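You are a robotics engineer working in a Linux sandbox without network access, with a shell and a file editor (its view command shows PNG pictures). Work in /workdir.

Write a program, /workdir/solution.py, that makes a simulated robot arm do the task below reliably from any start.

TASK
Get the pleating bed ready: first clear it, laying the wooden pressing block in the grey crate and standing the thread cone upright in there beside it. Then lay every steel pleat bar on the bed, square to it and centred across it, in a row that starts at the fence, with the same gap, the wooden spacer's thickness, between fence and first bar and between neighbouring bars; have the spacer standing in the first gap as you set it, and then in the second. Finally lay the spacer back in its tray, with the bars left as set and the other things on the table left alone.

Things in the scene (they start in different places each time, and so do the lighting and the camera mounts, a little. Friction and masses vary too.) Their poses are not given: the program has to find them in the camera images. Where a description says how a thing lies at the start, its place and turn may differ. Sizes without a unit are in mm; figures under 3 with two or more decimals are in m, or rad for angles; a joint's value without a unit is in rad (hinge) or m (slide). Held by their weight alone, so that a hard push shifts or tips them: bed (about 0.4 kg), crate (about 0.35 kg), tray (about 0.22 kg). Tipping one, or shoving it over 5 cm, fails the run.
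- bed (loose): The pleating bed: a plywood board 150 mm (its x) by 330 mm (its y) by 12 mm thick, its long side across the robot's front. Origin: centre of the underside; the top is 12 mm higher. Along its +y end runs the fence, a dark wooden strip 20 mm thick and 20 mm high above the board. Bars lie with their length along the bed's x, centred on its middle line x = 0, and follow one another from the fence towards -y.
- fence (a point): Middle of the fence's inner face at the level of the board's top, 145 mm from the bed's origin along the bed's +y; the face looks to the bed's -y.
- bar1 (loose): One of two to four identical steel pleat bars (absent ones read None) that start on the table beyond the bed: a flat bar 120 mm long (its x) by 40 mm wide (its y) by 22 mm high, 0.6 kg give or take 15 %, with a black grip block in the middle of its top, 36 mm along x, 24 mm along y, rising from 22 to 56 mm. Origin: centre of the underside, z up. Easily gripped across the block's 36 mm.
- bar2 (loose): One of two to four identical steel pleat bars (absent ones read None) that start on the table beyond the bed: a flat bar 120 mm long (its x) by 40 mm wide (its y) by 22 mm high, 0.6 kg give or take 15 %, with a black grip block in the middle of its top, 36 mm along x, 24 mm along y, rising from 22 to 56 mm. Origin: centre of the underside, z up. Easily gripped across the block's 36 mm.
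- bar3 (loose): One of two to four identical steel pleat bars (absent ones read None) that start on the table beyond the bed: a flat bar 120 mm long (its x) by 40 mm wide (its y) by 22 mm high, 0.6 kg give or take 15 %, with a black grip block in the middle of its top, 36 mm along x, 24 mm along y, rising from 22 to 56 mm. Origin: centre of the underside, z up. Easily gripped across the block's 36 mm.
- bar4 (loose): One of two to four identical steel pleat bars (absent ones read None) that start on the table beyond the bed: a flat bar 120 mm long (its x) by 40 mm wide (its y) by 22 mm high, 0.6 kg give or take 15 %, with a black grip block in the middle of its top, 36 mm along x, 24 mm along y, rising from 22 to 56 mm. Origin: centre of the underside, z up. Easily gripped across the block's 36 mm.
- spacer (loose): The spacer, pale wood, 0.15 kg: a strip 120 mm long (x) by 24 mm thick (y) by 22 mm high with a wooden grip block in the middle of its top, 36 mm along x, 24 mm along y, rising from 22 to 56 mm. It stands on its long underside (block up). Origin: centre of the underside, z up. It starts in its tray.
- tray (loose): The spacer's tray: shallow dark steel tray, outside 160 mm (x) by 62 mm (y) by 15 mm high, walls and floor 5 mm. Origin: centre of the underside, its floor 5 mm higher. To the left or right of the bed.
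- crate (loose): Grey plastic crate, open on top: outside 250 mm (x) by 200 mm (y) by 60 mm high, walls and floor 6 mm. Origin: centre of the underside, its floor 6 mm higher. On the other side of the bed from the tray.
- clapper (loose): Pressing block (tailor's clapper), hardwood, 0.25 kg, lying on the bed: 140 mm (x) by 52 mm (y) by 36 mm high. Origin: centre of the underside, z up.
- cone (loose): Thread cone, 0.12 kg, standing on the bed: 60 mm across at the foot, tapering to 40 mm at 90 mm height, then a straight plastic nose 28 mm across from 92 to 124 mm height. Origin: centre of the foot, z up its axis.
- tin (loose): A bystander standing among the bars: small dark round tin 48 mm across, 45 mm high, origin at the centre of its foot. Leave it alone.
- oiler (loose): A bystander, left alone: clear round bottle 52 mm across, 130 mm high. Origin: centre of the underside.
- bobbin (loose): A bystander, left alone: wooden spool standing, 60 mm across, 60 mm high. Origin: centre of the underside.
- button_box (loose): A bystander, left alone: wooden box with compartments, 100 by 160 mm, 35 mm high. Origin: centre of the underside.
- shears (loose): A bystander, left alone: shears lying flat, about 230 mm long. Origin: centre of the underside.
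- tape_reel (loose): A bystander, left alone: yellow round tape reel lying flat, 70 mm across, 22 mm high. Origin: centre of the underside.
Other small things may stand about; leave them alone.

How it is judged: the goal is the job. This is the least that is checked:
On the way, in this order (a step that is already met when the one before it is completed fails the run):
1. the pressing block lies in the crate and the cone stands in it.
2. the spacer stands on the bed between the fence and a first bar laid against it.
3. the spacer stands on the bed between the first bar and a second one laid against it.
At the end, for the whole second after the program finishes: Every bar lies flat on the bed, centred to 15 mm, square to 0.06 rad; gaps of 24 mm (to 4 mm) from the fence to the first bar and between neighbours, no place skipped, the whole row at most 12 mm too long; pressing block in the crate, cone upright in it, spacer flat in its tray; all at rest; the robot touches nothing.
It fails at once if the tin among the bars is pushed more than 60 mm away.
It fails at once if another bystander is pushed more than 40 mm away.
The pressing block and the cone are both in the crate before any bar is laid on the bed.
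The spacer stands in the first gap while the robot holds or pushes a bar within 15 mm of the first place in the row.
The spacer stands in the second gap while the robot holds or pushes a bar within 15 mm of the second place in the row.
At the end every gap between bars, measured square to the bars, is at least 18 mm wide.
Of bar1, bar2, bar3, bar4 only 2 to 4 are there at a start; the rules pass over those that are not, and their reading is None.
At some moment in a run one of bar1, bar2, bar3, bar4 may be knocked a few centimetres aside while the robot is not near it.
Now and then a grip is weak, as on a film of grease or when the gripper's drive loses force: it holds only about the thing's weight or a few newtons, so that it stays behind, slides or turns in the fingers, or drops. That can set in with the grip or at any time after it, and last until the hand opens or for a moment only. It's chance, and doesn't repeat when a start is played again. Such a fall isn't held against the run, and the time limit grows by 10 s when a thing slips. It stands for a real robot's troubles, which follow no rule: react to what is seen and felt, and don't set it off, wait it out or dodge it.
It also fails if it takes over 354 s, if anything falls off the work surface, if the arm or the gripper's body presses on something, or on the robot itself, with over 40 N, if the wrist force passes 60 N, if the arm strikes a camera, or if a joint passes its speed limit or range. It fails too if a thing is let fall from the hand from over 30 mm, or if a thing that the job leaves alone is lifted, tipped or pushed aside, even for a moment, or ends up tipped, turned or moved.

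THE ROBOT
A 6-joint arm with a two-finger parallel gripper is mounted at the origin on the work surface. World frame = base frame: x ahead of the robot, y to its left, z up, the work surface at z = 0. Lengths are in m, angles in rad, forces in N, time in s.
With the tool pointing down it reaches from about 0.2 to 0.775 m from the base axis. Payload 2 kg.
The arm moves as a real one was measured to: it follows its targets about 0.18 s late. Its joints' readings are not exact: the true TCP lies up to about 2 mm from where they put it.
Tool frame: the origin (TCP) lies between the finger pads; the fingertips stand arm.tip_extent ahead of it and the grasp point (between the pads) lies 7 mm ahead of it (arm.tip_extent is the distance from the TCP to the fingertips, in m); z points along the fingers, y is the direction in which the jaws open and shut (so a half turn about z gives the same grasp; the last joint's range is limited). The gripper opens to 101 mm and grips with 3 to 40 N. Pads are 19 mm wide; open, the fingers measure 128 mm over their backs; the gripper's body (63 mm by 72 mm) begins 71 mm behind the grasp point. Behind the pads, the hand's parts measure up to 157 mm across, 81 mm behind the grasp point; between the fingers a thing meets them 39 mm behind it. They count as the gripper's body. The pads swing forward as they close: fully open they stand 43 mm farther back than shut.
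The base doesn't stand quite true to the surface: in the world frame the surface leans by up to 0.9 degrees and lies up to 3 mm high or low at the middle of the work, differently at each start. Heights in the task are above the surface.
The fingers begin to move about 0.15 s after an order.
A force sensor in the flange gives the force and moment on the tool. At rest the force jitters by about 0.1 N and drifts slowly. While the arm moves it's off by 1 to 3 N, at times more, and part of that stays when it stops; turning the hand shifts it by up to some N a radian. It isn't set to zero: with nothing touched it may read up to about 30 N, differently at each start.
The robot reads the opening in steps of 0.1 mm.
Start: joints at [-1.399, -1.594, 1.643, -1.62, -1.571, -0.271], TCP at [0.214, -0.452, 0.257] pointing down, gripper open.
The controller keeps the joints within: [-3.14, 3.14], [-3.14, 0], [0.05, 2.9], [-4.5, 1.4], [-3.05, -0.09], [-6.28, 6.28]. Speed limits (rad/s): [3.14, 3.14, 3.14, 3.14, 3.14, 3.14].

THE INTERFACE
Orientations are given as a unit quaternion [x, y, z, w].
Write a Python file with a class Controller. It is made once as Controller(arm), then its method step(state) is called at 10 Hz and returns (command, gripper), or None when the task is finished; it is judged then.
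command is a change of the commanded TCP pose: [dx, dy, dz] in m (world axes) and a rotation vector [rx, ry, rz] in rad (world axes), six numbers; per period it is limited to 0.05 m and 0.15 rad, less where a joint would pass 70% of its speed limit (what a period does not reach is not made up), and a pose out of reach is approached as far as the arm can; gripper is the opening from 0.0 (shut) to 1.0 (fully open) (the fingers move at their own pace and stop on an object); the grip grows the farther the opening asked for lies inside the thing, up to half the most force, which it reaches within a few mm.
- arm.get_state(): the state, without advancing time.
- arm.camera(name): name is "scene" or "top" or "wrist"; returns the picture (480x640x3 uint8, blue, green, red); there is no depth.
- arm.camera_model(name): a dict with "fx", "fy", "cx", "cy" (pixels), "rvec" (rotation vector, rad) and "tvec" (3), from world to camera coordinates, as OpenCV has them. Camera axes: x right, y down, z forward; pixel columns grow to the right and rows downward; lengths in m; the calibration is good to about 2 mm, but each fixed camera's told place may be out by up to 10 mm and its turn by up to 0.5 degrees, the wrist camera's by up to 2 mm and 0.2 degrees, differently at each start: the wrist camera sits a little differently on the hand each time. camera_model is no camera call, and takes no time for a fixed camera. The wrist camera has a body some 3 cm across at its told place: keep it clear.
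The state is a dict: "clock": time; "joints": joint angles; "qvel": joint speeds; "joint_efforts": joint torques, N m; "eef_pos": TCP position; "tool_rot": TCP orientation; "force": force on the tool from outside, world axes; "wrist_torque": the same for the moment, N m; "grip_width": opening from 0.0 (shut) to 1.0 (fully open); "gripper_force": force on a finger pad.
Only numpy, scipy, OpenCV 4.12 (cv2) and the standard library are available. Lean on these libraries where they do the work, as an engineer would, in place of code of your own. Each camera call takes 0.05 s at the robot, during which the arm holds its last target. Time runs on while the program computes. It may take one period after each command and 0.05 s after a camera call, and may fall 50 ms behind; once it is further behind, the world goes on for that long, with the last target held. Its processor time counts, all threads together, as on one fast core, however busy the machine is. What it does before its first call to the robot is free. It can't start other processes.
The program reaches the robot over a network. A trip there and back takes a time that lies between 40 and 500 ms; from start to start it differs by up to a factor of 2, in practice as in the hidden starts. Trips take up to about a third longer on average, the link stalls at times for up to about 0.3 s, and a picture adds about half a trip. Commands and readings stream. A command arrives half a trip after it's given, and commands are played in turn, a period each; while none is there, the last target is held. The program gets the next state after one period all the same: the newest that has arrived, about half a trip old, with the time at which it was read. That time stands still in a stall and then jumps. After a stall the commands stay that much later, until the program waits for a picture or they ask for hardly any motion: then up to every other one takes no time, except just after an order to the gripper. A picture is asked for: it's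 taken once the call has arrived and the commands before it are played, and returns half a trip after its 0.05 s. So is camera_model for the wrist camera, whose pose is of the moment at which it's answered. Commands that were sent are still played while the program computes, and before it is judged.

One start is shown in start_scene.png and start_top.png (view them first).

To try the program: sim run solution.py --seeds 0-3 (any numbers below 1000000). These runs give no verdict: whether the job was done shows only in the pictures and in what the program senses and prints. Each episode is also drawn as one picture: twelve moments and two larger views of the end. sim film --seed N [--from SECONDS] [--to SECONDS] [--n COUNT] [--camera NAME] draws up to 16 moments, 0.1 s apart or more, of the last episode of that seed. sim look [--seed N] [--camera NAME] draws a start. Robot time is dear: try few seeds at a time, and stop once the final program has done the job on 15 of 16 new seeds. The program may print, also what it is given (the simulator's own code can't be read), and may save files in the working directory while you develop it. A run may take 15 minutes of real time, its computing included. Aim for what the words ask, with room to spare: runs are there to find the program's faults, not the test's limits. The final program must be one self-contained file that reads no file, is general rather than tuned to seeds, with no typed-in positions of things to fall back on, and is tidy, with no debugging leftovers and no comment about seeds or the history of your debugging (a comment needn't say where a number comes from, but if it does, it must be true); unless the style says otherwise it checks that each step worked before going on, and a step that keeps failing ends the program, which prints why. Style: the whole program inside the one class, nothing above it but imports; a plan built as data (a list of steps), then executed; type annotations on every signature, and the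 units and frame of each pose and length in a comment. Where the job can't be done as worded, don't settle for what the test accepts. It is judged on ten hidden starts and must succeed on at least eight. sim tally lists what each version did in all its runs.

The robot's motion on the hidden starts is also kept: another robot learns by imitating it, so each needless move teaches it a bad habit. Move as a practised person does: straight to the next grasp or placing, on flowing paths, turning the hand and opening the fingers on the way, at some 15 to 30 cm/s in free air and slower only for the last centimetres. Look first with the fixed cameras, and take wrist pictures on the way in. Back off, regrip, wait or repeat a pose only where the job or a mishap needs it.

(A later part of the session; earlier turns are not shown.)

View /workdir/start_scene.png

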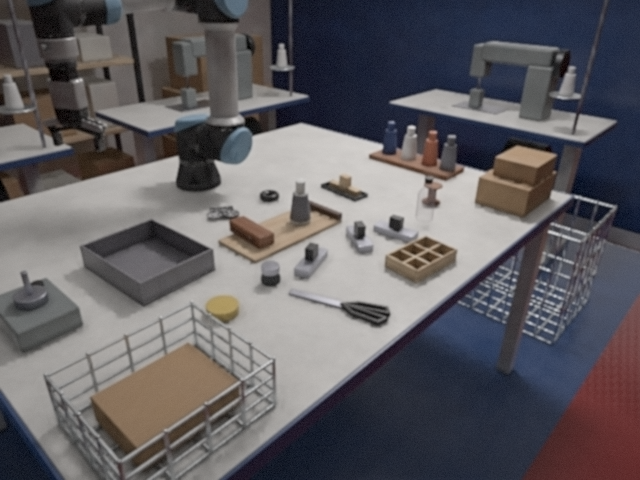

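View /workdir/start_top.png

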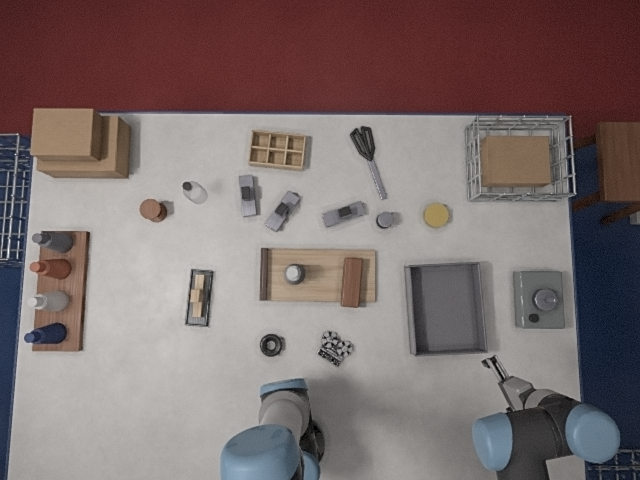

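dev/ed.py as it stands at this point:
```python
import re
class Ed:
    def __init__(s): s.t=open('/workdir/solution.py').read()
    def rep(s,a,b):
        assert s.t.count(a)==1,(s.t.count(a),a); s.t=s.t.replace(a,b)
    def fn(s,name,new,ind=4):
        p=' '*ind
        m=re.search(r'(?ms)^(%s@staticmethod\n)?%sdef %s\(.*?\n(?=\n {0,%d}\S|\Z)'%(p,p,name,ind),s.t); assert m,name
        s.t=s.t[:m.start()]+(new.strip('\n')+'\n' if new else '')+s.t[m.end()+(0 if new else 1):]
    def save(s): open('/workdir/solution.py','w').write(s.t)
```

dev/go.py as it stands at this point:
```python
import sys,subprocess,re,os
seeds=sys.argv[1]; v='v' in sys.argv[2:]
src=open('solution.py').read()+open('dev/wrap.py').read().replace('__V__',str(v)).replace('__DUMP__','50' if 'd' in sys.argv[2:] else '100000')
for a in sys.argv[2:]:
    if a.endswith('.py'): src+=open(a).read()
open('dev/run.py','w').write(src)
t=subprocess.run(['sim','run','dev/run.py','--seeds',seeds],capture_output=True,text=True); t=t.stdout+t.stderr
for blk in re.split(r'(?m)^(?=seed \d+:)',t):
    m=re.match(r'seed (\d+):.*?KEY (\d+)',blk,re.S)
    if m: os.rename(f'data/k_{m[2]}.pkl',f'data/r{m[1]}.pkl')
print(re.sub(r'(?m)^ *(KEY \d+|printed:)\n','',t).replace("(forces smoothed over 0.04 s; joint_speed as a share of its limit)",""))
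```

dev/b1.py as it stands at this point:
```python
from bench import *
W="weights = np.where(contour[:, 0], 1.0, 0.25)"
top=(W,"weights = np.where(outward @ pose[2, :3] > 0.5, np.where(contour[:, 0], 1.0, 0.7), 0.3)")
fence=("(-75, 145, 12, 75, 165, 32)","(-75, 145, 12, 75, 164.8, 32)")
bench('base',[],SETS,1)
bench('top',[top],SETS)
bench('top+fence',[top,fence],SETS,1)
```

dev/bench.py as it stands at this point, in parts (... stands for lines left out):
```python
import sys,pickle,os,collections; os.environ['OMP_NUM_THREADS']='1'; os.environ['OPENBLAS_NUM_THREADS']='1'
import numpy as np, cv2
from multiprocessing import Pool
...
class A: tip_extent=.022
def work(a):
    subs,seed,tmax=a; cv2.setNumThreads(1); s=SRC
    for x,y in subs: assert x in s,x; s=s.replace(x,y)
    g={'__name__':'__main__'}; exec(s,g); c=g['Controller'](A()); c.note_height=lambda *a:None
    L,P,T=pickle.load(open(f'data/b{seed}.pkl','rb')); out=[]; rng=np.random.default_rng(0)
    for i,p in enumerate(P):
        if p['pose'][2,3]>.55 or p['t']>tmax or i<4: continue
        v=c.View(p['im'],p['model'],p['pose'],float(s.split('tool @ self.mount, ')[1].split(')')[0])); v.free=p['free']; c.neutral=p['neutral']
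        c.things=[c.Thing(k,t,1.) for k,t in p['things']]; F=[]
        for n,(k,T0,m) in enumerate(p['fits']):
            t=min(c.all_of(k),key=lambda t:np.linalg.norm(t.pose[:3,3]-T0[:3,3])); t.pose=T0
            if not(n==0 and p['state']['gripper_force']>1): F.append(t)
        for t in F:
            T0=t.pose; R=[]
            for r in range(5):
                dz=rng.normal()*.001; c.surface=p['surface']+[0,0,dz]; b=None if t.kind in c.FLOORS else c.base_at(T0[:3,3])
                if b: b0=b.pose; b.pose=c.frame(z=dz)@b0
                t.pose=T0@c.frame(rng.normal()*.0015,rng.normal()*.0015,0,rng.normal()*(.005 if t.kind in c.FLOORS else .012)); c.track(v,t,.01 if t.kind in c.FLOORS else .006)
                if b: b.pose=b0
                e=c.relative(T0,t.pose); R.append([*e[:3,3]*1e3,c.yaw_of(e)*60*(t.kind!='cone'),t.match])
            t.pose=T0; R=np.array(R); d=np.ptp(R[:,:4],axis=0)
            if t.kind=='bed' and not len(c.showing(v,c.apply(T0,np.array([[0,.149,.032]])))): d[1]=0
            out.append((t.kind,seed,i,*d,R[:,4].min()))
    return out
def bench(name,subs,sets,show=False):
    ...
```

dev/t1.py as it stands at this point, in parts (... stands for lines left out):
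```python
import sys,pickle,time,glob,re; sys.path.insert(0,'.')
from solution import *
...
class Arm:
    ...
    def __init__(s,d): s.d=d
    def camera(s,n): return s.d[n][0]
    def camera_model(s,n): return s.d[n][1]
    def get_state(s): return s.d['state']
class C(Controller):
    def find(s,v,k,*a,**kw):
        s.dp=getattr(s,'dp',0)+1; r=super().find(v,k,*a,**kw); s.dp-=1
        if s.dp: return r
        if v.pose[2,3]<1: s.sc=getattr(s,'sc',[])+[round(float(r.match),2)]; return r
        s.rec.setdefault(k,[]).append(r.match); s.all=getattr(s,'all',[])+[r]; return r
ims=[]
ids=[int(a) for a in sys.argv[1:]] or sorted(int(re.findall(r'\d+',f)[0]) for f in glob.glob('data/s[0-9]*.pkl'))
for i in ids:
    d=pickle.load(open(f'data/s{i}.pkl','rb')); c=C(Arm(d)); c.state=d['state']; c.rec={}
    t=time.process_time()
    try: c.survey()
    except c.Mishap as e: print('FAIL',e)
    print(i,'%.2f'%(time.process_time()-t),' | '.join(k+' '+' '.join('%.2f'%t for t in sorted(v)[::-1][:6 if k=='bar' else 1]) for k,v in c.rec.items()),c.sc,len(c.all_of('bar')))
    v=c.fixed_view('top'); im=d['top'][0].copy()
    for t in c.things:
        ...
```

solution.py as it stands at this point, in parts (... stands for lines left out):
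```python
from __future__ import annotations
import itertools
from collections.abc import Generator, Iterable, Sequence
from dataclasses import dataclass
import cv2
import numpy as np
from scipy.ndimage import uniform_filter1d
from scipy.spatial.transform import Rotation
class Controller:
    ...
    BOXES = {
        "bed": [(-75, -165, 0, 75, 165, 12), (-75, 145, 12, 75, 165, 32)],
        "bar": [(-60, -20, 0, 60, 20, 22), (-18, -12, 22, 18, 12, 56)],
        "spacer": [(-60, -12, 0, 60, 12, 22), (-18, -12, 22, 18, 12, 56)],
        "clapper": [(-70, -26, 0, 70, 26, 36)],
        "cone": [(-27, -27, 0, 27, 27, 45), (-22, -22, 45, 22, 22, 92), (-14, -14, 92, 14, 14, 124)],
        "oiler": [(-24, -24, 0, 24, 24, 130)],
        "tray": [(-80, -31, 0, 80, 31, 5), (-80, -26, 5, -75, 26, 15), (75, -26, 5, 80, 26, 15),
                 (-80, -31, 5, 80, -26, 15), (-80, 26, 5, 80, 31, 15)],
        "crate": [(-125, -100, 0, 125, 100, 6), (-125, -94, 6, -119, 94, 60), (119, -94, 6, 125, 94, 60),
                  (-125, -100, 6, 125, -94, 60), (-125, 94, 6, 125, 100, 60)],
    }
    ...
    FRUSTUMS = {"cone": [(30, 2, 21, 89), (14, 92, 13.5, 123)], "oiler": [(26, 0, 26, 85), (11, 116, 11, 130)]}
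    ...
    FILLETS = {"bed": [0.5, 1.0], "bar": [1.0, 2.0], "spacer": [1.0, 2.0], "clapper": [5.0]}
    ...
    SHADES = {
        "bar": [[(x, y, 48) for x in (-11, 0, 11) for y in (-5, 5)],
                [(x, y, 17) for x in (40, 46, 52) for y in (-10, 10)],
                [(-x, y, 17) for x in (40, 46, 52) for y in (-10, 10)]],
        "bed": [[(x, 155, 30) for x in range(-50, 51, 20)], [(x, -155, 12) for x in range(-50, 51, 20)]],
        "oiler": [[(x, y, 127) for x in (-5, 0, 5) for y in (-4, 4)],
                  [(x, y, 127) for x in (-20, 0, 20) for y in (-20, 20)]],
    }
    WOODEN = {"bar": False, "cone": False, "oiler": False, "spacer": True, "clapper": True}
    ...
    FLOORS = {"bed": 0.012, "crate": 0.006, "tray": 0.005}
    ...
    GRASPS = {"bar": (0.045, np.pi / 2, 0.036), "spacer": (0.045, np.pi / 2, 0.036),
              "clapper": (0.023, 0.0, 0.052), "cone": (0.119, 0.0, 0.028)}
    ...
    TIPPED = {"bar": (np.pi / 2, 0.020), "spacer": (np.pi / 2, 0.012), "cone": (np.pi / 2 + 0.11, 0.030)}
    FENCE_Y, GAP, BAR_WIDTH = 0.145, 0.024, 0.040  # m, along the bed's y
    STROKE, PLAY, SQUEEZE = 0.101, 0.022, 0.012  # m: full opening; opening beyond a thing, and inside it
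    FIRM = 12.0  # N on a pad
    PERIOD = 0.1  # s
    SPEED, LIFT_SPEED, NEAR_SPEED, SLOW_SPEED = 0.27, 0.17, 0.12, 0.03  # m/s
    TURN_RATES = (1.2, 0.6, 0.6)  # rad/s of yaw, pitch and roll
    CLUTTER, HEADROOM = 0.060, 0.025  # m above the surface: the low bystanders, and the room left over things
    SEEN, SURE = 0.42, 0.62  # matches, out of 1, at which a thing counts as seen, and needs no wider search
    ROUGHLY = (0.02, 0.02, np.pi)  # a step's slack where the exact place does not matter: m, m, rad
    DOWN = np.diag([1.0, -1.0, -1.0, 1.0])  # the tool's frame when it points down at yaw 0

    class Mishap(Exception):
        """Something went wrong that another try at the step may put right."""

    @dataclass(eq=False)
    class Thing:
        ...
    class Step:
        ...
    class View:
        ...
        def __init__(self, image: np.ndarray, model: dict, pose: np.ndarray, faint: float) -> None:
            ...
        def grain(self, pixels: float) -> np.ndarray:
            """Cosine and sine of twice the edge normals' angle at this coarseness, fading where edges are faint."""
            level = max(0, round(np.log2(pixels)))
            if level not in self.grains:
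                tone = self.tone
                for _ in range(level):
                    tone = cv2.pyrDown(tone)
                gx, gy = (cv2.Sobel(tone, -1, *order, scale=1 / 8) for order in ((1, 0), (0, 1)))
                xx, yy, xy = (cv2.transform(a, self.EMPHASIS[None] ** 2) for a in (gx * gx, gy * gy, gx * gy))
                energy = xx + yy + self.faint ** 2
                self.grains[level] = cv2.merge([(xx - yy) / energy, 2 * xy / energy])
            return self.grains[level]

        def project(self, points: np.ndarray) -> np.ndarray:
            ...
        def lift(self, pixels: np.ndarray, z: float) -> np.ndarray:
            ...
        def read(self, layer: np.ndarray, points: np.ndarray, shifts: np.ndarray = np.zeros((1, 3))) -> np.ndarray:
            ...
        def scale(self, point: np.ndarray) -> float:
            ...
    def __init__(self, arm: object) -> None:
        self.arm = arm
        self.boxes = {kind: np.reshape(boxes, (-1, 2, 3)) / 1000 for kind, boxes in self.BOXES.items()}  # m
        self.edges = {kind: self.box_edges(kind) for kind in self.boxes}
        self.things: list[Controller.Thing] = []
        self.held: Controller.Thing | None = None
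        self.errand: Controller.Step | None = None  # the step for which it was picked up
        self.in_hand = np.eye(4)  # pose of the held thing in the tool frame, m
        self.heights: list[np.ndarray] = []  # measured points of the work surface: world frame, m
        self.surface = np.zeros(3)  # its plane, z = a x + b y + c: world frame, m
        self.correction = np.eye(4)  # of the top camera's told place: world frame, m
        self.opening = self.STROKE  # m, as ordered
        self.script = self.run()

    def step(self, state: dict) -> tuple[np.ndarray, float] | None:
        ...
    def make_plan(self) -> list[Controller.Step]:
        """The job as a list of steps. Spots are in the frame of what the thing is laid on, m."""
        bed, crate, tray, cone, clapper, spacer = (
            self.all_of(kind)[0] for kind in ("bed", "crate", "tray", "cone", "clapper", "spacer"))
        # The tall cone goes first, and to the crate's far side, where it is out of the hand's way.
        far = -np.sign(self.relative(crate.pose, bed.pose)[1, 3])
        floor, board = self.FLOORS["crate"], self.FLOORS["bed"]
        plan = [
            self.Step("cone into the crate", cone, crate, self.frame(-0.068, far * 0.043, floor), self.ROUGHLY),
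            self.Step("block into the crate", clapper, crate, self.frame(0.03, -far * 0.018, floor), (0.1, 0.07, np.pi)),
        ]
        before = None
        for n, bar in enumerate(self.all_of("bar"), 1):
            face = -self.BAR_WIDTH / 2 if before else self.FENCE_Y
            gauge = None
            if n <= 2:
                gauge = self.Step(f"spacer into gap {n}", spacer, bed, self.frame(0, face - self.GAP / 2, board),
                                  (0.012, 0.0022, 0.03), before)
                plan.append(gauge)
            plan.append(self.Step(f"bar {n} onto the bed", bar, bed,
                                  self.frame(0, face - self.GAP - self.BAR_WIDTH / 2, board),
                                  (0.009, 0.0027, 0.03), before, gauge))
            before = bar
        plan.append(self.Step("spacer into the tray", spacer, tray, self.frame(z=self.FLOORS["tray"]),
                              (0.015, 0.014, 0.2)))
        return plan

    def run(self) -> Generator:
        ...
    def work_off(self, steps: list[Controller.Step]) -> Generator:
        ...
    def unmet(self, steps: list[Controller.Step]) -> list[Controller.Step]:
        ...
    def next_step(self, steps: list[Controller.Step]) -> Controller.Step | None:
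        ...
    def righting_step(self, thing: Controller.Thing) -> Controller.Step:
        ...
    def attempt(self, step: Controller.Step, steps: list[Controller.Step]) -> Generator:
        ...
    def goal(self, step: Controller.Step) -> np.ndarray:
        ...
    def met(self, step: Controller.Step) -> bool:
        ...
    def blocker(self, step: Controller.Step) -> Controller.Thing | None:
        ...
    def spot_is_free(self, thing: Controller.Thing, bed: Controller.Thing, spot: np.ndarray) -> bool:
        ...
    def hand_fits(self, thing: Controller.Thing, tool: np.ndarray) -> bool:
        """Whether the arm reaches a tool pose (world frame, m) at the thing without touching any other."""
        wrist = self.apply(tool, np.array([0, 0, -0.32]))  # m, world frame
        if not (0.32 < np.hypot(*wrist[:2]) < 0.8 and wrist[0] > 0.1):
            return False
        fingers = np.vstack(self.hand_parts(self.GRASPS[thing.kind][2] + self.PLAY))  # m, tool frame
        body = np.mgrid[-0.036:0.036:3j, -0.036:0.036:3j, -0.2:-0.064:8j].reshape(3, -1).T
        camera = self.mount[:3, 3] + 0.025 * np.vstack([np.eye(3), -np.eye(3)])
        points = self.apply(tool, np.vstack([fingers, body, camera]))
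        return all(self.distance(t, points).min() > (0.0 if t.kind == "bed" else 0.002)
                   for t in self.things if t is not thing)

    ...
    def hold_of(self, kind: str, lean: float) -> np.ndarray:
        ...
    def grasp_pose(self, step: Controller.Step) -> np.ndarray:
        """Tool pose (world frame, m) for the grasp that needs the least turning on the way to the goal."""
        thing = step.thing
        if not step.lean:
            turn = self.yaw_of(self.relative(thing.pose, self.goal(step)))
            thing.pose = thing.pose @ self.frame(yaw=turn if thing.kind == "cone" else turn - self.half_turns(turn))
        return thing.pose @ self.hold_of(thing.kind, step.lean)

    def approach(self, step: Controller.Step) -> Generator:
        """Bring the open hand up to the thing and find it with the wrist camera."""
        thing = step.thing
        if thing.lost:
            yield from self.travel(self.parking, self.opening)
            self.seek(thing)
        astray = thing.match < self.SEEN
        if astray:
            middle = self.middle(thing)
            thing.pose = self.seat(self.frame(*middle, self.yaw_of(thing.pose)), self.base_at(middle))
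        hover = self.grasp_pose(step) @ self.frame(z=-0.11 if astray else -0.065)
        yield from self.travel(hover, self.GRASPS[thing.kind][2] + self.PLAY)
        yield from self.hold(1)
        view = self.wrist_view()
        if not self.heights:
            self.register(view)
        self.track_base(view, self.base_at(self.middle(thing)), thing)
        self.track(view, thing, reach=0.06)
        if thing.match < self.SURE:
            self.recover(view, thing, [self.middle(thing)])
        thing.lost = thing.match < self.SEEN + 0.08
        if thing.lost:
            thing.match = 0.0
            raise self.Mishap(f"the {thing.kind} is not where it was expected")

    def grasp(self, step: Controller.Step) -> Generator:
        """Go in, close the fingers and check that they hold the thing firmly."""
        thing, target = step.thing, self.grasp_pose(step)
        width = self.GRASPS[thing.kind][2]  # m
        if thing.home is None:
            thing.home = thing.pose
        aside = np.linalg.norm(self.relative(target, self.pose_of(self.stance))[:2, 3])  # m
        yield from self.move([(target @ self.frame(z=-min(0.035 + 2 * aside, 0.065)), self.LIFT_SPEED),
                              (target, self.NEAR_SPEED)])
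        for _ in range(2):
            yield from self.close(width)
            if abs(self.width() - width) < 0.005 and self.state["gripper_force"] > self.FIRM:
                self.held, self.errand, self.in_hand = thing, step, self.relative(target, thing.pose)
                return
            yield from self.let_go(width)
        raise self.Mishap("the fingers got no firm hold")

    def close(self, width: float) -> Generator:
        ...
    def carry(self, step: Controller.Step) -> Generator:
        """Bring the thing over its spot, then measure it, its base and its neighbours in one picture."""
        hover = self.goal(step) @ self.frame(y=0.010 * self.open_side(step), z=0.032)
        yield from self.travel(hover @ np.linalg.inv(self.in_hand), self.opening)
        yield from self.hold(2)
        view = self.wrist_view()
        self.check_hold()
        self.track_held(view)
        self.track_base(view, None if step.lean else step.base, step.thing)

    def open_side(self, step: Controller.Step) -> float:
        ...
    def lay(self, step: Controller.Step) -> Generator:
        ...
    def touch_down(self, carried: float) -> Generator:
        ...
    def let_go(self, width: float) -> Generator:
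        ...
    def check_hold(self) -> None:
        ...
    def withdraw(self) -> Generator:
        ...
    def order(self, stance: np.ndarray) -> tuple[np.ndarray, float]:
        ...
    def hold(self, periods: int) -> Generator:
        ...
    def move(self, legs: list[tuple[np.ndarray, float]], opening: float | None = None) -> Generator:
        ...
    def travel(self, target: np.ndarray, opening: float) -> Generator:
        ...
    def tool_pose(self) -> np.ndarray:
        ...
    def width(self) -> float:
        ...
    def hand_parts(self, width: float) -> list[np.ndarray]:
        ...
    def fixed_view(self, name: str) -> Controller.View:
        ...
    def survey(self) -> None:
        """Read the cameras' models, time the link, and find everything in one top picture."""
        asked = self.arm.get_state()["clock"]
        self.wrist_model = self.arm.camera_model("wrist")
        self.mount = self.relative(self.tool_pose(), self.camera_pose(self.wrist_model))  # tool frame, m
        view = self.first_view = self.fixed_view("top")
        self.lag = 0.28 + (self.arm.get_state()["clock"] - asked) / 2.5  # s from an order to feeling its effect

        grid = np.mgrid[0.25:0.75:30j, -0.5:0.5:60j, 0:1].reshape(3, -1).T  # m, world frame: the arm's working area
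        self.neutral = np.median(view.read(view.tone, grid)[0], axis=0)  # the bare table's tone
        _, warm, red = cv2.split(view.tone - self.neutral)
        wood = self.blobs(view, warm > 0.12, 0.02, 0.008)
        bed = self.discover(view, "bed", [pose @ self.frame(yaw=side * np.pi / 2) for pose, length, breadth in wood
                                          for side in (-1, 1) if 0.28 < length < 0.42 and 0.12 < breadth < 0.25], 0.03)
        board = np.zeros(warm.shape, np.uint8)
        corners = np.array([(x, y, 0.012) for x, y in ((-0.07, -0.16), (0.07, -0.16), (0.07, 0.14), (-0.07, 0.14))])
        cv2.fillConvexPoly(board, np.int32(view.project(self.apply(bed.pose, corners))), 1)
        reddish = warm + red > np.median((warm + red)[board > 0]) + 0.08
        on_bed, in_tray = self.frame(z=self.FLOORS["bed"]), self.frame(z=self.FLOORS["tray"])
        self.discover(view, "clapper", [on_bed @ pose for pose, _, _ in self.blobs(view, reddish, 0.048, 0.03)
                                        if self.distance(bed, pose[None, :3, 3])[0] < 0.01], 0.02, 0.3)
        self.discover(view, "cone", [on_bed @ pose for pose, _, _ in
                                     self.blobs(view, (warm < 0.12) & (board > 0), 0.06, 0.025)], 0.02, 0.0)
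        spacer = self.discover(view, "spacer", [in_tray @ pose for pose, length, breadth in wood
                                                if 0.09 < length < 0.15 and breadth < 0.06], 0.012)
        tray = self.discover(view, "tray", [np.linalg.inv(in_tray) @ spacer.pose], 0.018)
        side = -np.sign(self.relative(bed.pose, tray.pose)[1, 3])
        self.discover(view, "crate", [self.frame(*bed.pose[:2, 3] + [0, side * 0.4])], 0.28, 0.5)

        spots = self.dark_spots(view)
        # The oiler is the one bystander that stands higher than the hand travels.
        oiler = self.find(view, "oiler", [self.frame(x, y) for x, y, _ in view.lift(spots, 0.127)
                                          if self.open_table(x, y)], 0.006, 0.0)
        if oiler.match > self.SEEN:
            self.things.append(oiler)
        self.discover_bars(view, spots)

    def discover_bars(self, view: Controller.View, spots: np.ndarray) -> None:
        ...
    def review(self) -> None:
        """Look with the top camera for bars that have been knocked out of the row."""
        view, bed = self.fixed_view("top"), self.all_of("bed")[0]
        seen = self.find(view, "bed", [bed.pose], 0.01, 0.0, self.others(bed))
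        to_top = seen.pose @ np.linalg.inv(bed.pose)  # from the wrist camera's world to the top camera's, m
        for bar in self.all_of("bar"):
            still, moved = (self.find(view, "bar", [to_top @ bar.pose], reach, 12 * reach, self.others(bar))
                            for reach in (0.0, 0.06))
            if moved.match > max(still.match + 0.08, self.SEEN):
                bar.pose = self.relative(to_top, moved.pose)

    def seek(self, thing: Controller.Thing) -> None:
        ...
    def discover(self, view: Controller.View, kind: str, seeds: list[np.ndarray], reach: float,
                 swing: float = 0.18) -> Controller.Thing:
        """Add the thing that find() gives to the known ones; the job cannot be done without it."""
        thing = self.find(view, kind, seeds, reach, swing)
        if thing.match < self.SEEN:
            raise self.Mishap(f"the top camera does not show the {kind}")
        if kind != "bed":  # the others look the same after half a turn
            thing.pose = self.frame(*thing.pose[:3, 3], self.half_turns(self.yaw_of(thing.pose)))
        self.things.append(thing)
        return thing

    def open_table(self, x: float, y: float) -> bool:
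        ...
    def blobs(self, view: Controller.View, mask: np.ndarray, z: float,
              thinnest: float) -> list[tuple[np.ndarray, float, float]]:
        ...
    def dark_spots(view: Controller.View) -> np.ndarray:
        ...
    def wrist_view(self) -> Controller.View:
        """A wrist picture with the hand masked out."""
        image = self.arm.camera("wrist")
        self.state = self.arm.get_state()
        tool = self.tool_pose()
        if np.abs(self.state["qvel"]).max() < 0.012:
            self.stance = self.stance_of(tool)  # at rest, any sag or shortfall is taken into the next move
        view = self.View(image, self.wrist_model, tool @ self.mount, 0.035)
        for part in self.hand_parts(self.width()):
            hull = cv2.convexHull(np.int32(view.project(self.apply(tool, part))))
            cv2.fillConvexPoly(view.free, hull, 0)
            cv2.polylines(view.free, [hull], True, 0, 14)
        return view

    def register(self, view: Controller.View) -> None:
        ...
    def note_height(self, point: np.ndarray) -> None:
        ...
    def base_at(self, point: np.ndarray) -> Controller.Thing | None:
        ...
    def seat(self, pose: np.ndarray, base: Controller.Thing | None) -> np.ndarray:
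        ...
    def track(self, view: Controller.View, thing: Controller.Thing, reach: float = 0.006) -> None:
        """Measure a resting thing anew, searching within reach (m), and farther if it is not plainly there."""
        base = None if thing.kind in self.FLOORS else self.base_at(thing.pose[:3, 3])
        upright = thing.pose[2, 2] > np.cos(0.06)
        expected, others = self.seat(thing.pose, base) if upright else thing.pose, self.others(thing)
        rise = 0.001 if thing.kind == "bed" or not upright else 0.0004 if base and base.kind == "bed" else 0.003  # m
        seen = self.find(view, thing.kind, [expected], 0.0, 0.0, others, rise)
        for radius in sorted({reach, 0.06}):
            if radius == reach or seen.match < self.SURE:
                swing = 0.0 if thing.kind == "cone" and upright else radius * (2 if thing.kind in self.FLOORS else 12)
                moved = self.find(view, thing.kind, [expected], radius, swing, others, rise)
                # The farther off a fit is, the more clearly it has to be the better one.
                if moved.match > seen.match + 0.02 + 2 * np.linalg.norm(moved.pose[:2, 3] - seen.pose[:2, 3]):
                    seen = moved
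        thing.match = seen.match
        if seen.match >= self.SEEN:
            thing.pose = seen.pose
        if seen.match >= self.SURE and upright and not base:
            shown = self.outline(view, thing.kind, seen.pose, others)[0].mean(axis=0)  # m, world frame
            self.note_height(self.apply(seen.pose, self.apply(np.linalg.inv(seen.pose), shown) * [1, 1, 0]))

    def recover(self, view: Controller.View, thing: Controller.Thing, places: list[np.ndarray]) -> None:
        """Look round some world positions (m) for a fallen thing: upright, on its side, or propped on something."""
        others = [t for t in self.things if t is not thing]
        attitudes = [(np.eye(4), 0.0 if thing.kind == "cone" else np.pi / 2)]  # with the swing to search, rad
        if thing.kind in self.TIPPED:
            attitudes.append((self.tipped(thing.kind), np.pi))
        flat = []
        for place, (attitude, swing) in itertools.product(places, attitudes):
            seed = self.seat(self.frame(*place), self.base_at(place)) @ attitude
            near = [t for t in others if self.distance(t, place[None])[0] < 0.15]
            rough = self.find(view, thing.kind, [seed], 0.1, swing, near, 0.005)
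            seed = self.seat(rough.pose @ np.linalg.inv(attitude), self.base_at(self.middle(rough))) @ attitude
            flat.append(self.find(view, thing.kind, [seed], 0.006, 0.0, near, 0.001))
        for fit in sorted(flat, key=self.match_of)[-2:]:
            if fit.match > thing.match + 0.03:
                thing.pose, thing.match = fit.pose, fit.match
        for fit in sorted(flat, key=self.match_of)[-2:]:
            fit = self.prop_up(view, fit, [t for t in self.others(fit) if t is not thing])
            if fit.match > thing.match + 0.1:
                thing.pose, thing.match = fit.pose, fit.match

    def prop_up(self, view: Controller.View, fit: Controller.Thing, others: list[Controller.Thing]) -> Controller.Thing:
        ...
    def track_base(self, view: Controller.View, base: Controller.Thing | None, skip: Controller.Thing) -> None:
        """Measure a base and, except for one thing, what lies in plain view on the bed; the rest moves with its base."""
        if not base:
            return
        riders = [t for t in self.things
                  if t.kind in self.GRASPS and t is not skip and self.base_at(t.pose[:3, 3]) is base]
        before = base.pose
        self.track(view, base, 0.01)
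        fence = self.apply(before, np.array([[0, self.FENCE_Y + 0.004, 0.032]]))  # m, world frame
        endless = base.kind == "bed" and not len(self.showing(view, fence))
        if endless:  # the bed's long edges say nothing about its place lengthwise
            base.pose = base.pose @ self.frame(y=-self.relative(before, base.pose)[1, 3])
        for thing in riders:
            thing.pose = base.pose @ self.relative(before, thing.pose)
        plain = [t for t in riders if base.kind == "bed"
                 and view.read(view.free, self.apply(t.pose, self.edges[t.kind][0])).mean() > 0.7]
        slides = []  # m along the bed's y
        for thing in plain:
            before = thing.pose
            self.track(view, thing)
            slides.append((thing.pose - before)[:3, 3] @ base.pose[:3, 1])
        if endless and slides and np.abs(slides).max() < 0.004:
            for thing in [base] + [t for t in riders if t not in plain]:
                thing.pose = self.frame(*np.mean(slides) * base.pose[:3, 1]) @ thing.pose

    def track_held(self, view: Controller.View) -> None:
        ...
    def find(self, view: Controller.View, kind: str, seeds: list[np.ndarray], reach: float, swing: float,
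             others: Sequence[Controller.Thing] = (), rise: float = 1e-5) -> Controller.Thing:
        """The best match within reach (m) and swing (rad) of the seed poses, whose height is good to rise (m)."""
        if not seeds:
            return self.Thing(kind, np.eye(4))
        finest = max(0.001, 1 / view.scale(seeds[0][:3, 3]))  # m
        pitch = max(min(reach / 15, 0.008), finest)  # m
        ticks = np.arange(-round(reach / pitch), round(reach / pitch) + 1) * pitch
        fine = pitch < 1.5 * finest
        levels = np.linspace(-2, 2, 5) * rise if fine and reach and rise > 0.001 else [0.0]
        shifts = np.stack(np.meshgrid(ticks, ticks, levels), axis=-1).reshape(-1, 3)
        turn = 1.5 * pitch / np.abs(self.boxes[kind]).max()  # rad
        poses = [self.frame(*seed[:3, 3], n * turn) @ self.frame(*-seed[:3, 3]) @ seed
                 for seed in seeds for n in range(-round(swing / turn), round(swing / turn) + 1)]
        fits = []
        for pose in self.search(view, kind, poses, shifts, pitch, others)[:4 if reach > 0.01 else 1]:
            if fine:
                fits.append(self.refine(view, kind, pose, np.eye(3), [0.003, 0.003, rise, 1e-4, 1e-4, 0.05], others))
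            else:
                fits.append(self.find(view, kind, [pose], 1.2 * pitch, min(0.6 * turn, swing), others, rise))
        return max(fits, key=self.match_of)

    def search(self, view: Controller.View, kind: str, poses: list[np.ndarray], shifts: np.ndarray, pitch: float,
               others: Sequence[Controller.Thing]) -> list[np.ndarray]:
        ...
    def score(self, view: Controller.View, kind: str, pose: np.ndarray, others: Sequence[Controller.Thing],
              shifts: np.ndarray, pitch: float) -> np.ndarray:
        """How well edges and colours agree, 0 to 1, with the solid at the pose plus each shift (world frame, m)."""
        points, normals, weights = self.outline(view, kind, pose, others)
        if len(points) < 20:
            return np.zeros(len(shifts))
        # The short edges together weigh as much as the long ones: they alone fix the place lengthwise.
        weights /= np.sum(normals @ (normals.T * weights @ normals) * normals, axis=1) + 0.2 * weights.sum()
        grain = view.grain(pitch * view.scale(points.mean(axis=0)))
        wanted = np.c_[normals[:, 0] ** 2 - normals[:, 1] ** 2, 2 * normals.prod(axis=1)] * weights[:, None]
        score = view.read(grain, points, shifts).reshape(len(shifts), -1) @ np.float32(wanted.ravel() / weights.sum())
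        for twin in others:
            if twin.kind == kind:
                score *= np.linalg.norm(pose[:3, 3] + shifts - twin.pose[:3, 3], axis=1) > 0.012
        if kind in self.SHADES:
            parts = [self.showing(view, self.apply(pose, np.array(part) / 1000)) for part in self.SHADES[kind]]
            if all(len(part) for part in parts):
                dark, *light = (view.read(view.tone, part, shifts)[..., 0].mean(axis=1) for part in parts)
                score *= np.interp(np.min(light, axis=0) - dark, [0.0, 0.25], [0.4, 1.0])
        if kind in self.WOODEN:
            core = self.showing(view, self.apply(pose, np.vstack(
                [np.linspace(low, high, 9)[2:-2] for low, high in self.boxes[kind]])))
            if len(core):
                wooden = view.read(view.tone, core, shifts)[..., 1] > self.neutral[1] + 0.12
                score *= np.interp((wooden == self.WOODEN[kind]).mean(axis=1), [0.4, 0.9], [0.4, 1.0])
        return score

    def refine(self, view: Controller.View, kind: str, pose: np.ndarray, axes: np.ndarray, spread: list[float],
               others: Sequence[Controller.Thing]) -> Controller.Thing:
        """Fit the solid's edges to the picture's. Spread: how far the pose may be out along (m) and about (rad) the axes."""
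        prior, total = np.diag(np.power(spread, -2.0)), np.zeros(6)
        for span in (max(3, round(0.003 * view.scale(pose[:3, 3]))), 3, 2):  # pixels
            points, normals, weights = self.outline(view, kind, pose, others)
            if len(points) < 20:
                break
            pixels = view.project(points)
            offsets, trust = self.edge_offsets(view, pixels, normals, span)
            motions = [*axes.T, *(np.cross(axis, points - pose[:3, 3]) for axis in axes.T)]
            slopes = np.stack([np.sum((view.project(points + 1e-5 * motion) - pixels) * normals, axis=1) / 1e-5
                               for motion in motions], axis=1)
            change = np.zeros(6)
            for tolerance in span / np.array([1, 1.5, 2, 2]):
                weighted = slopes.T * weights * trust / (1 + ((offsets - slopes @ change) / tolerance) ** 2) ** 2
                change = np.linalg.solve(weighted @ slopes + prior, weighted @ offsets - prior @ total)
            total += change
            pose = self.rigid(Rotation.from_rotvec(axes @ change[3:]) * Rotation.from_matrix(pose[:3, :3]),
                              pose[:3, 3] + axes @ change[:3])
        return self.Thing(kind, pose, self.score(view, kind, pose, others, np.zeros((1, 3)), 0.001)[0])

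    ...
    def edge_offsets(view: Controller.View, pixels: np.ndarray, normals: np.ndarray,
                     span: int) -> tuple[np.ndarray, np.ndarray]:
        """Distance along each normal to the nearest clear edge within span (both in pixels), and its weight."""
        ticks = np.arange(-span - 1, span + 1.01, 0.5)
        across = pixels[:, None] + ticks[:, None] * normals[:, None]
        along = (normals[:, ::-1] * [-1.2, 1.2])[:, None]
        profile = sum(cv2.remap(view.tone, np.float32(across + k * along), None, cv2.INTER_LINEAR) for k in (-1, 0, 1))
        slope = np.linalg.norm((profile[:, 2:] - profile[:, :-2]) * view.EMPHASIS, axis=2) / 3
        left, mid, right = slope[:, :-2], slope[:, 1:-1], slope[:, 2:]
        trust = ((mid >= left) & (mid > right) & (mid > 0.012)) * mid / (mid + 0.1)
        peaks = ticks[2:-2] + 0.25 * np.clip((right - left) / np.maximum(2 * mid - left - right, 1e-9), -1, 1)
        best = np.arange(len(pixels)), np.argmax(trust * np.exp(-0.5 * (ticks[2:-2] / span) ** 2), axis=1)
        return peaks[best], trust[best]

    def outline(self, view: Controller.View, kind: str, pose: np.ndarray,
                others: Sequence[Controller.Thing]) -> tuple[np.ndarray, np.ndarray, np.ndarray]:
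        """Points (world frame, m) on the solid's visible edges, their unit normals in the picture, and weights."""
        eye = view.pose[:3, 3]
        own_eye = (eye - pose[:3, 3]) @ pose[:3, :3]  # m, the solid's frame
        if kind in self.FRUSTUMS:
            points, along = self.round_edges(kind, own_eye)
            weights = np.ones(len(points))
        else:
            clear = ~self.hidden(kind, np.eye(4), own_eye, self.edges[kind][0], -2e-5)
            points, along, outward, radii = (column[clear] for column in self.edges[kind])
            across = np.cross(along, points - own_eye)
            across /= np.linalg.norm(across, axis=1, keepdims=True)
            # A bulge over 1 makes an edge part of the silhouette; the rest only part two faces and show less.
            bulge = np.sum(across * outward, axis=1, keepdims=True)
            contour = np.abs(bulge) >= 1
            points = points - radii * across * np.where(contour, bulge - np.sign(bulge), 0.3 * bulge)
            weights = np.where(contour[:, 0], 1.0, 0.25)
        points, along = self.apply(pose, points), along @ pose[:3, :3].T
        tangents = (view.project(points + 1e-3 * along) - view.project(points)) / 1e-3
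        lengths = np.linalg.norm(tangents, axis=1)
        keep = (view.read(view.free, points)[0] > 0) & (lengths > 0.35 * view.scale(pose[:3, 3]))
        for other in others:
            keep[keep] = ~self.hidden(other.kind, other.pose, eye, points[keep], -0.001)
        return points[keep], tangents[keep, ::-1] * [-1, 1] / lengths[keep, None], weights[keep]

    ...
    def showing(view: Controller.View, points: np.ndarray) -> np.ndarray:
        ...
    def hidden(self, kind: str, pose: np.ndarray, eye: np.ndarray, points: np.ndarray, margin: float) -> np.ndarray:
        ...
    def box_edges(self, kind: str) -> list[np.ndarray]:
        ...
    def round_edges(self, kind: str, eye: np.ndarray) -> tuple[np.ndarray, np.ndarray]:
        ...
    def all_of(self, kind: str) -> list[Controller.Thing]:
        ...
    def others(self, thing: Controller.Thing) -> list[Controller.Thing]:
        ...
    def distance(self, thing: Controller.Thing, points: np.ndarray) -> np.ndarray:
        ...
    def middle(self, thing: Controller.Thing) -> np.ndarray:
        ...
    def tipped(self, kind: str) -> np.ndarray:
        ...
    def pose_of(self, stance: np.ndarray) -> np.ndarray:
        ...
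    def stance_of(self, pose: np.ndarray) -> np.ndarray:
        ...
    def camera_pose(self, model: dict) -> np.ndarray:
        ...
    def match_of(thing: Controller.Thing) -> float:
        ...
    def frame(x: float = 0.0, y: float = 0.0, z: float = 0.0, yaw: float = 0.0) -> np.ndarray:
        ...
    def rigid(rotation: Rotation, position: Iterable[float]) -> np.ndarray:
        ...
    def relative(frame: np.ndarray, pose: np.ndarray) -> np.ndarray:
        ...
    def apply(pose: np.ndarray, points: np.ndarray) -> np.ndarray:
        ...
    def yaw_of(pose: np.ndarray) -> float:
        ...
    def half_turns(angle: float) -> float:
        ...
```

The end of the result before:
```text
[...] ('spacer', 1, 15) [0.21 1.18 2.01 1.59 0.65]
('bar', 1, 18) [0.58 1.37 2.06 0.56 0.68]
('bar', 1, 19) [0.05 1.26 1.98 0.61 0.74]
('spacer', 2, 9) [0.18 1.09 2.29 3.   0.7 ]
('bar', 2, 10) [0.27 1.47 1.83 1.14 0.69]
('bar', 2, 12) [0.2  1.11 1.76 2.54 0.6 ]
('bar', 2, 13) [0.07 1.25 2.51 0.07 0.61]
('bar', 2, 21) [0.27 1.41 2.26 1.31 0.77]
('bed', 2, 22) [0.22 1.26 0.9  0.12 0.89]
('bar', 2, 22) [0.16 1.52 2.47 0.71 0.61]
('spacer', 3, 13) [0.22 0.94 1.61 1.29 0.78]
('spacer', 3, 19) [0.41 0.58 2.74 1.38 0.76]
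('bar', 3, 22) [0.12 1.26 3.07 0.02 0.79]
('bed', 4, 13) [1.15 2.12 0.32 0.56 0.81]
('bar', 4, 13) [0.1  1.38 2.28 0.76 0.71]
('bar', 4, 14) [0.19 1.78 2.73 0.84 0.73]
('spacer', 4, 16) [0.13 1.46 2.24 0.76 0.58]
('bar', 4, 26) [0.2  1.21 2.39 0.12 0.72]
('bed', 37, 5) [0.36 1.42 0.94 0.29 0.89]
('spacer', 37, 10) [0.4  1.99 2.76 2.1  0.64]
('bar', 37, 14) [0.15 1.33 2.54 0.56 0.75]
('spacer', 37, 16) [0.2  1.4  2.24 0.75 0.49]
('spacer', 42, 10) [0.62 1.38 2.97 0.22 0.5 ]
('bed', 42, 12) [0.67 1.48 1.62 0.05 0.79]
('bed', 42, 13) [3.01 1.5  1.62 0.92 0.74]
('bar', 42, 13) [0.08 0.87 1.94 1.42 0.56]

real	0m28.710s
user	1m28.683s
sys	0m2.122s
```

```bash
cd /workdir; sed -i "s/d=np.ptp(R\[:,:4\],axis=0)/eye=c.apply(np.linalg.inv(T0),v.pose[:3,3])-[0,.1*(t.kind=='bed'),.03]; R[:,:2]-=(t.kind!='bed')*R[:,2:3]*eye[:2]\/eye[2]; d=np.ptp(R[:,:4],axis=0)/; s/w>1.2/w>1/" dev/bench.py
cat > dev/b1.py <<'E'
from bench import *
W="weights = np.where(contour[:, 0], 1.0, 0.25)"
top=(W,"weights = np.where(outward @ pose[2, :3] > 0.5, np.where(contour[:, 0], 1.0, 0.7), 0.3)")
it=("scale(pose[:3, 3]))), 3, 2):","scale(pose[:3, 3]))),)*3+( 3, 2):")
sat=("mid / (mid + 0.1)","mid**2 / (mid**2 + 0.12**2)")
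t3=("[:4 if reach > 0.01 else 1]","[:4 if reach > 0.01 else 2]")
lin=("energy = xx + yy + self.faint ** 2","energy = xx + yy + self.faint * cv2.sqrt(xx + yy) + 1e-4")
f5=("self.mount, 0.035","self.mount, 0.055")
eq=("axis=1) + 0.2 * weights.sum()","axis=1) + 0.6 * weights.sum()")
rs=("else 0.0004 if","else 0.001 if")
for n,s in dict(top=[top],it=[top,it],sat=[top,it,sat],rs=[top,it,sat,rs],f5=[top,it,sat,f5],lin=[top,it,sat,lin],eq=[top,it,sat,eq]).items(): bench(n,s,SETS)
E
time python3 dev/b1.py | grep -v -E "cone|clapper"
```

```text
## top
  bar     n103 mean [0.18 0.32 1.77 0.42] max [0.7 1.1 4.5 2.5] bad 9 match [0.56 0.67 0.8 ]
  spacer  n 61 mean [0.2  0.33 1.68 0.54] max [0.9 1.2 3.6 3. ] bad 9 match [0.49 0.64 0.75]
  bed     n 89 mean [0.39 0.19 0.63 0.14] max [2.1 1.6 2.8 1.4] bad 6 match [0.78 0.83 0.89]
  tray    n 15 mean [0.87 0.82 1.07 0.65] max [4.4 3.2 5.1 2.9] bad 3 match [0.64 0.66 0.76]
  crate   n 18 mean [2.3  2.12 2.5  0.26] max [6.8 6.1 5.8 1. ] bad 11 match [0.64 0.66 0.76]
## it
  bar     n103 mean [0.13 0.16 1.63 0.24] max [0.5 0.8 4.4 1.2] bad 1 match [0.56 0.67 0.8 ]
  spacer  n 61 mean [0.17 0.2  1.67 0.32] max [1.  1.2 3.6 2.5] bad 5 match [0.45 0.63 0.75]
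  bed     n 89 mean [0.27 0.16 0.53 0.13] max [2.3 1.7 2.6 1.4] bad 5 match [0.78 0.82 0.9 ]
  tray    n 15 mean [1.09 0.78 1.67 0.59] max [4.5 3.  7.1 3. ] bad 5 match [0.62 0.65 0.76]
  crate   n 18 mean [2.52 2.01 2.43 0.18] max [8.4 6.1 7.2 1.1] bad 10 match [0.63 0.65 0.77]
## sat
  bar     n103 mean [0.13 0.16 1.58 0.23] max [0.5 0.8 4.4 1.2] bad 2 match [0.56 0.67 0.8 ]
  spacer  n 61 mean [0.19 0.23 1.69 0.33] max [1.  2.  3.6 3.4] bad 3 match [0.44 0.59 0.73]
  bed     n 89 mean [0.23 0.15 0.49 0.11] max [2.4 1.7 3.3 1.5] bad 6 match [0.77 0.81 0.9 ]
  tray    n 15 mean [1.06 0.56 1.67 0.34] max [4.4 2.1 7.2 1.6] bad 3 match [0.64 0.67 0.76]
  crate   n 18 mean [2.26 1.61 1.87 0.4 ] max [6.1 6.8 5.6 5.5] bad 8 match [0.63 0.64 0.76]
## rs
  bar     n103 mean [0.08 0.11 0.83 0.16] max [0.3 0.8 3.  1.2] bad 2 match [0.58 0.67 0.81]
  spacer  n 61 mean [0.11 0.16 0.97 0.29] max [1.4 1.9 3.4 3.2] bad 3 match [0.47 0.65 0.77]
  bed     n 89 mean [0.23 0.15 0.49 0.11] max [2.4 1.7 3.3 1.5] bad 6 match [0.77 0.81 0.9 ]
  tray    n 15 mean [1.06 0.56 1.67 0.34] max [4.4 2.1 7.2 1.6] bad 3 match [0.64 0.67 0.76]
  crate   n 18 mean [2.26 1.61 1.87 0.4 ] max [6.1 6.8 5.6 5.5] bad 8 match [0.63 0.64 0.76]
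## f5
  bar     n103 mean [0.13 0.16 1.6  0.26] max [0.5 0.9 4.4 2.6] bad 3 match [0.53 0.59 0.74]
  spacer  n 61 mean [0.22 0.37 1.66 0.39] max [1.4 4.8 3.6 3.4] bad 6 match [0.39 0.54 0.69]
  bed     n 89 mean [0.24 0.15 0.49 0.12] max [2.3 1.5 3.3 1.4] bad 5 match [0.67 0.74 0.83]
  tray    n 15 mean [0.88 0.46 2.48 0.31] max [2.6 1.5 7.2 1.2] bad 3 match [0.55 0.58 0.69]
  crate   n 18 mean [2.3  1.78 1.8  0.4 ] max [7.1 7.3 5.2 5. ] bad 10 match [0.53 0.55 0.68]
## lin
  bar     n103 mean [0.13 0.17 1.59 0.25] max [0.5 0.9 4.4 2.6] bad 4 match [0.49 0.59 0.7 ]
  spacer  n 61 mean [0.21 0.36 1.66 0.38] max [1.4 4.8 3.6 3.4] bad 7 match [0.39 0.52 0.66]
  bed     n 89 mean [0.24 0.15 0.5  0.11] max [2.4 1.7 3.3 1.5] bad 6 match [0.66 0.7  0.77]
  tray    n 15 mean [1.   0.51 2.15 0.34] max [3.7 1.8 7.2 1.5] bad 3 match [0.57 0.59 0.67]
  crate   n 18 mean [2.51 1.8  2.   0.42] max [9.4 6.9 5.8 5. ] bad 10 match [0.54 0.56 0.66]
## eq
  bar     n103 mean [0.13 0.16 1.58 0.23] max [0.5 0.8 4.4 1.2] bad 2 match [0.56 0.67 0.8 ]
  spacer  n 61 mean [0.19 0.22 1.7  0.33] max [1.  1.9 3.6 3.4] bad 3 match [0.45 0.61 0.75]
  bed     n 89 mean [0.22 0.15 0.49 0.11] max [2.4 1.7 3.3 1.5] bad 6 match [0.78 0.82 0.9 ]
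  tray    n 15 mean [1.06 0.42 1.66 0.34] max [4.4 1.6 7.2 1.6] bad 2 match [0.63 0.67 0.76]
  crate   n 18 mean [2.38 1.79 1.87 0.37] max [8.2 6.8 5.6 4.9] bad 8 match [0.56 0.64 0.77]

real	1m21.940s
user	4m19.528s
sys	0m4.691s
```

```bash
cd /workdir; cat > dev/e6.py <<'E'
from ed import Ed
e=Ed()
e.rep('''            # A bulge over 1 makes an edge part of the silhouette; the rest only part two faces and show less.
''','''            # A bulge over 1 makes an edge part of the silhouette; the rest only part two faces.
''')
e.rep("            weights = np.where(contour[:, 0], 1.0, 0.25)","            # Low edges count less: shadows and reflections blur them.\n            weights = np.where(outward @ pose[2, :3] > 0.5, np.where(contour[:, 0], 1.0, 0.7), 0.3)")
e.rep("for span in (max(3, round(0.003 * view.scale(pose[:3, 3]))), 3, 2):","for span in [max(3, round(0.003 * view.scale(pose[:3, 3])))] * 3 + [3, 2]:")
e.rep("mid / (mid + 0.1)","mid ** 2 / (mid ** 2 + 0.12 ** 2)")
e.rep('''rise = 0.001 if thing.kind == "bed" or not upright else 0.0004 if base and base.kind == "bed" else 0.003  # m''','''rise = 0.001 if (base or thing).kind == "bed" or not upright else 0.003  # m''')
e.rep("    SEEN, SURE = 0.42, 0.62  # matches, out of 1, at which a thing counts as seen, and needs no wider search\n","    # Matches, out of 1, at which a thing counts as still there, as found in a new place, and as well measured.\n    SEEN, FOUND, SURE = 0.33, 0.48, 0.62\n")
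e.rep("if oiler.match > self.SEEN","if oiler.match > self.FOUND")
e.rep('''        if thing.match < self.SEEN:
            raise self.Mishap(f"the top camera does not show the {kind}")''','''        if thing.match < self.SEEN:
            raise self.Mishap(f"the top camera does not show the {kind}")''')
e.rep("max(still.match + 0.08, self.SEEN)","max(still.match + 0.08, self.FOUND)")
e.rep('''        thing.match = seen.match
        if seen.match >= self.SEEN:
            thing.pose = seen.pose
''','''        # A poor fit close by confirms a place known to the millimetre, but does not improve on it.
        close = np.linalg.norm(seen.pose[:2, 3] - expected[:2, 3]) < 0.006
        thing.match = seen.match if close or seen.match >= self.FOUND else 0.0
        if seen.match >= (self.SURE if close and reach <= 0.01 else self.FOUND):
            thing.pose = seen.pose
''')
e.rep('''        thing.lost = thing.match < self.SEEN + 0.08
        if thing.lost:
            thing.match = 0.0
''','''        thing.lost = thing.match < (self.FOUND if astray else self.SEEN)
        if thing.lost:
            thing.match = 0.0
''')
e.rep('''        if thing.match < self.SURE:
            self.recover(''','''        if thing.match < (0.75 if astray else 0.55):
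            self.recover(''')
e.rep("if fit.match > thing.match + 0.03:","if fit.match > max(thing.match + 0.04, self.FOUND):")
e.rep("if fit.match > thing.match + 0.1:","if fit.match > max(thing.match + 0.1, self.FOUND):")
e.rep('''        plain = [t for t in riders if base.kind == "bed"
                 and view.read(view.free, self.apply(t.pose, self.edges[t.kind][0])).mean() > 0.7]''','''        plain = [t for t in riders if base.kind == "bed" and self.relative(self.tool_pose(), t.pose)[0, 3] > 0
                 and view.read(view.free, self.apply(t.pose, self.edges[t.kind][0])).mean() > 0.8]''')
e.rep("what lies in plain view on the bed;","what the bed has under the camera;")
e.rep('''        for twin in others:
            if twin.kind == kind:
                score *= np.linalg.norm(pose[:3, 3] + shifts - twin.pose[:3, 3], axis=1) > 0.012
''','''        for other in others:  # another thing must not be taken for this one
            if other.kind == kind:
                score *= np.linalg.norm(pose[:3, 3] + shifts - other.pose[:3, 3], axis=1) > 0.012
            elif other.kind in self.GRASPS and kind in self.GRASPS:
                score *= self.distance(other, self.apply(pose, np.array([0, 0, 0.011])) + shifts) > 0.002
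''')
e.rep("(0.012, 0.0022, 0.03)","(0.012, 0.0025, 0.04)")
e.rep("(0.009, 0.0027, 0.03)","(0.010, 0.0030, 0.04)")
e.rep('''        hover = self.goal(step) @ self.frame(y=0.010''','''        self.errand = step
        hover = self.goal(step) @ self.frame(y=0.010''')
e.rep("self.held, self.errand, self.in_hand = thing, step, self.relative","self.held, self.in_hand = thing, self.relative")
e.rep("the step for which it was picked up","the step for which it is being carried")
e.rep('''        thing, target = step.thing, self.grasp_pose(step)
''','''        thing, target = step.thing, self.clear_grasp(step)
''')
e.rep('''    def approach(self''','''    def clear_grasp(self, step: Controller.Step) -> np.ndarray:
        """The grasp's tool pose (world frame, m), shifted along the block or leant if something is in the way."""
        for amount in (0, 1, -1, 2, -2):
            change = (self.frame(x=0.022 * amount) if step.thing.kind == "clapper"
                      else self.rigid(Rotation.from_euler("y", 0.15 * amount), np.zeros(3)))  # tool frame, m
            if self.hand_fits(step.thing, target := self.grasp_pose(step) @ change):
                return target
        raise self.Mishap(f"the hand has no room to grip the {step.thing.kind}")

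    def approach(self''')
e.rep("        if not (0.32 < np.hypot(*wrist[:2]) < 0.8 and wrist[0] > 0.1):","        if tool[2, 2] > -0.9 and not (0.32 < np.hypot(*wrist[:2]) < 0.8 and wrist[0] > 0.1):")
e.save()
E
(cd dev; python3 e6.py); cat > dev/clr.py <<'E'
exec(open('dev/t1.py').read().split("ims=[]")[0])
for i in range(48):
    d=pickle.load(open(f'data/s{i}.pkl','rb')); c=Controller(Arm(d)); c.state=d['state']; c.survey(); plan=c.make_plan(); o=c.all_of('oiler')[0]; r=[]
    for s in plan[:-1]:
        r.append(int(c.hand_fits(s.thing,c.grasp_pose(s)))); s.thing.home=s.thing.pose; s.thing.pose=c.goal(s); r.append(int(c.hand_fits(s.thing,c.grasp_pose(s))))
    print(i,len(c.all_of('bar')),all(r),'%.0f %.0f'%(1e3*min(np.linalg.norm((b.home-o.pose)[:2,3]) for b in c.all_of('bar')),1e3*max(np.linalg.norm(b.home[:2,3]) for b in c.all_of('bar'))),end=' | ')
E
OMP_NUM_THREADS=1 python3 dev/clr.py; echo; python3 dev/go.py 0,42,5,6
```

```text
0 4 True 122 706 | 1 2 True 202 705 | 2 3 True 116 723 | 3 4 True 224 707 | 4 4 True 130 699 | 5 2 True 252 665 | 6 4 True 117 701 | 7 3 True 343 696 | 8 2 True 123 715 | 9 2 True 187 699 | 10 3 True 365 699 | 11 2 True 501 709 | 12 3 True 253 680 | 13 3 True 295 722 | 14 4 True 118 691 | 15 3 True 257 706 | 16 4 True 204 696 | 17 3 True 137 680 | 18 2 True 330 701 | 19 2 True 113 718 | 20 4 True 163 723 | 21 2 True 412 676 | 22 4 True 198 681 | 23 2 True 229 675 | 24 2 True 213 688 | 25 2 True 193 668 | 26 3 True 131 682 | 27 2 True 589 693 | 28 4 True 117 711 | 29 2 True 170 680 | 30 4 True 126 699 | 31 4 True 125 712 | 32 2 True 148 718 | 33 3 True 161 702 | 34 4 True 103 712 | 35 2 True 233 714 | 36 4 True 132 691 | 37 4 True 99 697 | 38 2 True 150 687 | 39 2 True 456 667 | 40 3 True 175 691 | 41 4 True 110 695 | 42 4 True 83 721 | 43 2 True 229 668 | 44 2 True 264 659 | 45 2 True 127 694 | 46 4 True 121 653 | 47 2 True 219 692 | 
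seed 0: ran (82.42 s, 3.88 s of it while the program computed)
  peaks : {'wrist_N': 35.05, 'joint_speed': 0.5}
       wrist gaps [24.  24.4 24.2 24.6] x [ 1.  -0.1  0.7  0.6] yaw [-0.008 -0.009 -0.006 -0.004]
       top gaps [23.  24.6 24.6 24.2] [0.83 0.76 0.79 0.82 0.82 0.82 0.83 0.85 0.85]
    Done: the bed is ready.
seed 42: ran (87.5 s, 4.04 s of it while the program computed)
  peaks : {'wrist_N': 18.72, 'joint_speed': 0.43}
    26.4 s, spacer into gap 1: the spacer slipped out of the fingers.
       wrist gaps [23.5 25.  24.6 24.5] x [1.6 1.5 0.7 2.1] yaw [ 0.     0.016 -0.012  0.021]
       top gaps [22.3 24.6 23.5 24.9] [0.85 0.83 0.83 0.79 0.8  0.79 0.79 0.77 0.78]
    Done: the bed is ready.
seed 5: ran (93.3 s, 3.95 s of it while the program computed)
  peaks : {'wrist_N': 35.07, 'joint_speed': 0.4}
    7.2 s, cone into the crate: the cone slipped out of the fingers.
    30.0 s, spacer into gap 1: the spacer slipped out of the fingers.
    43.1 s, bar 1 onto the bed: the place is not as it was left.
    54.8 s, bar 1 onto the bed: the place is not as it was left.
       wrist gaps [25.4 24.7] x [0.6 1.1] yaw [-0.015 -0.   ]
       top gaps [22.4 24.4] [0.9  0.77 0.77 0.79 0.79]
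    Done: the bed is ready.
seed 6: ran (83.63 s, 3.54 s of it while the program computed)
  peaks : {'wrist_N': 18.67, 'joint_speed': 0.39}
       wrist gaps [24.6 24.1 24.7 24.8] x [0.7 1.2 0.1 0.8] yaw [-0.001  0.001 -0.004  0.003]
       top gaps [23.1 24.3 23.8 24.1] [0.89 0.82 0.82 0.84 0.84 0.84 0.85 0.84 0.83]
    Done: the bed is ready.
seed 0 drawn, picture: /workdir/pics/film_65_0.png
seed 5 drawn, picture: /workdir/pics/film_65_5.png
seed 6 drawn, picture: /workdir/pics/film_65_6.png
seed 42 drawn, picture: /workdir/pics/film_65_42.png
4 run
```

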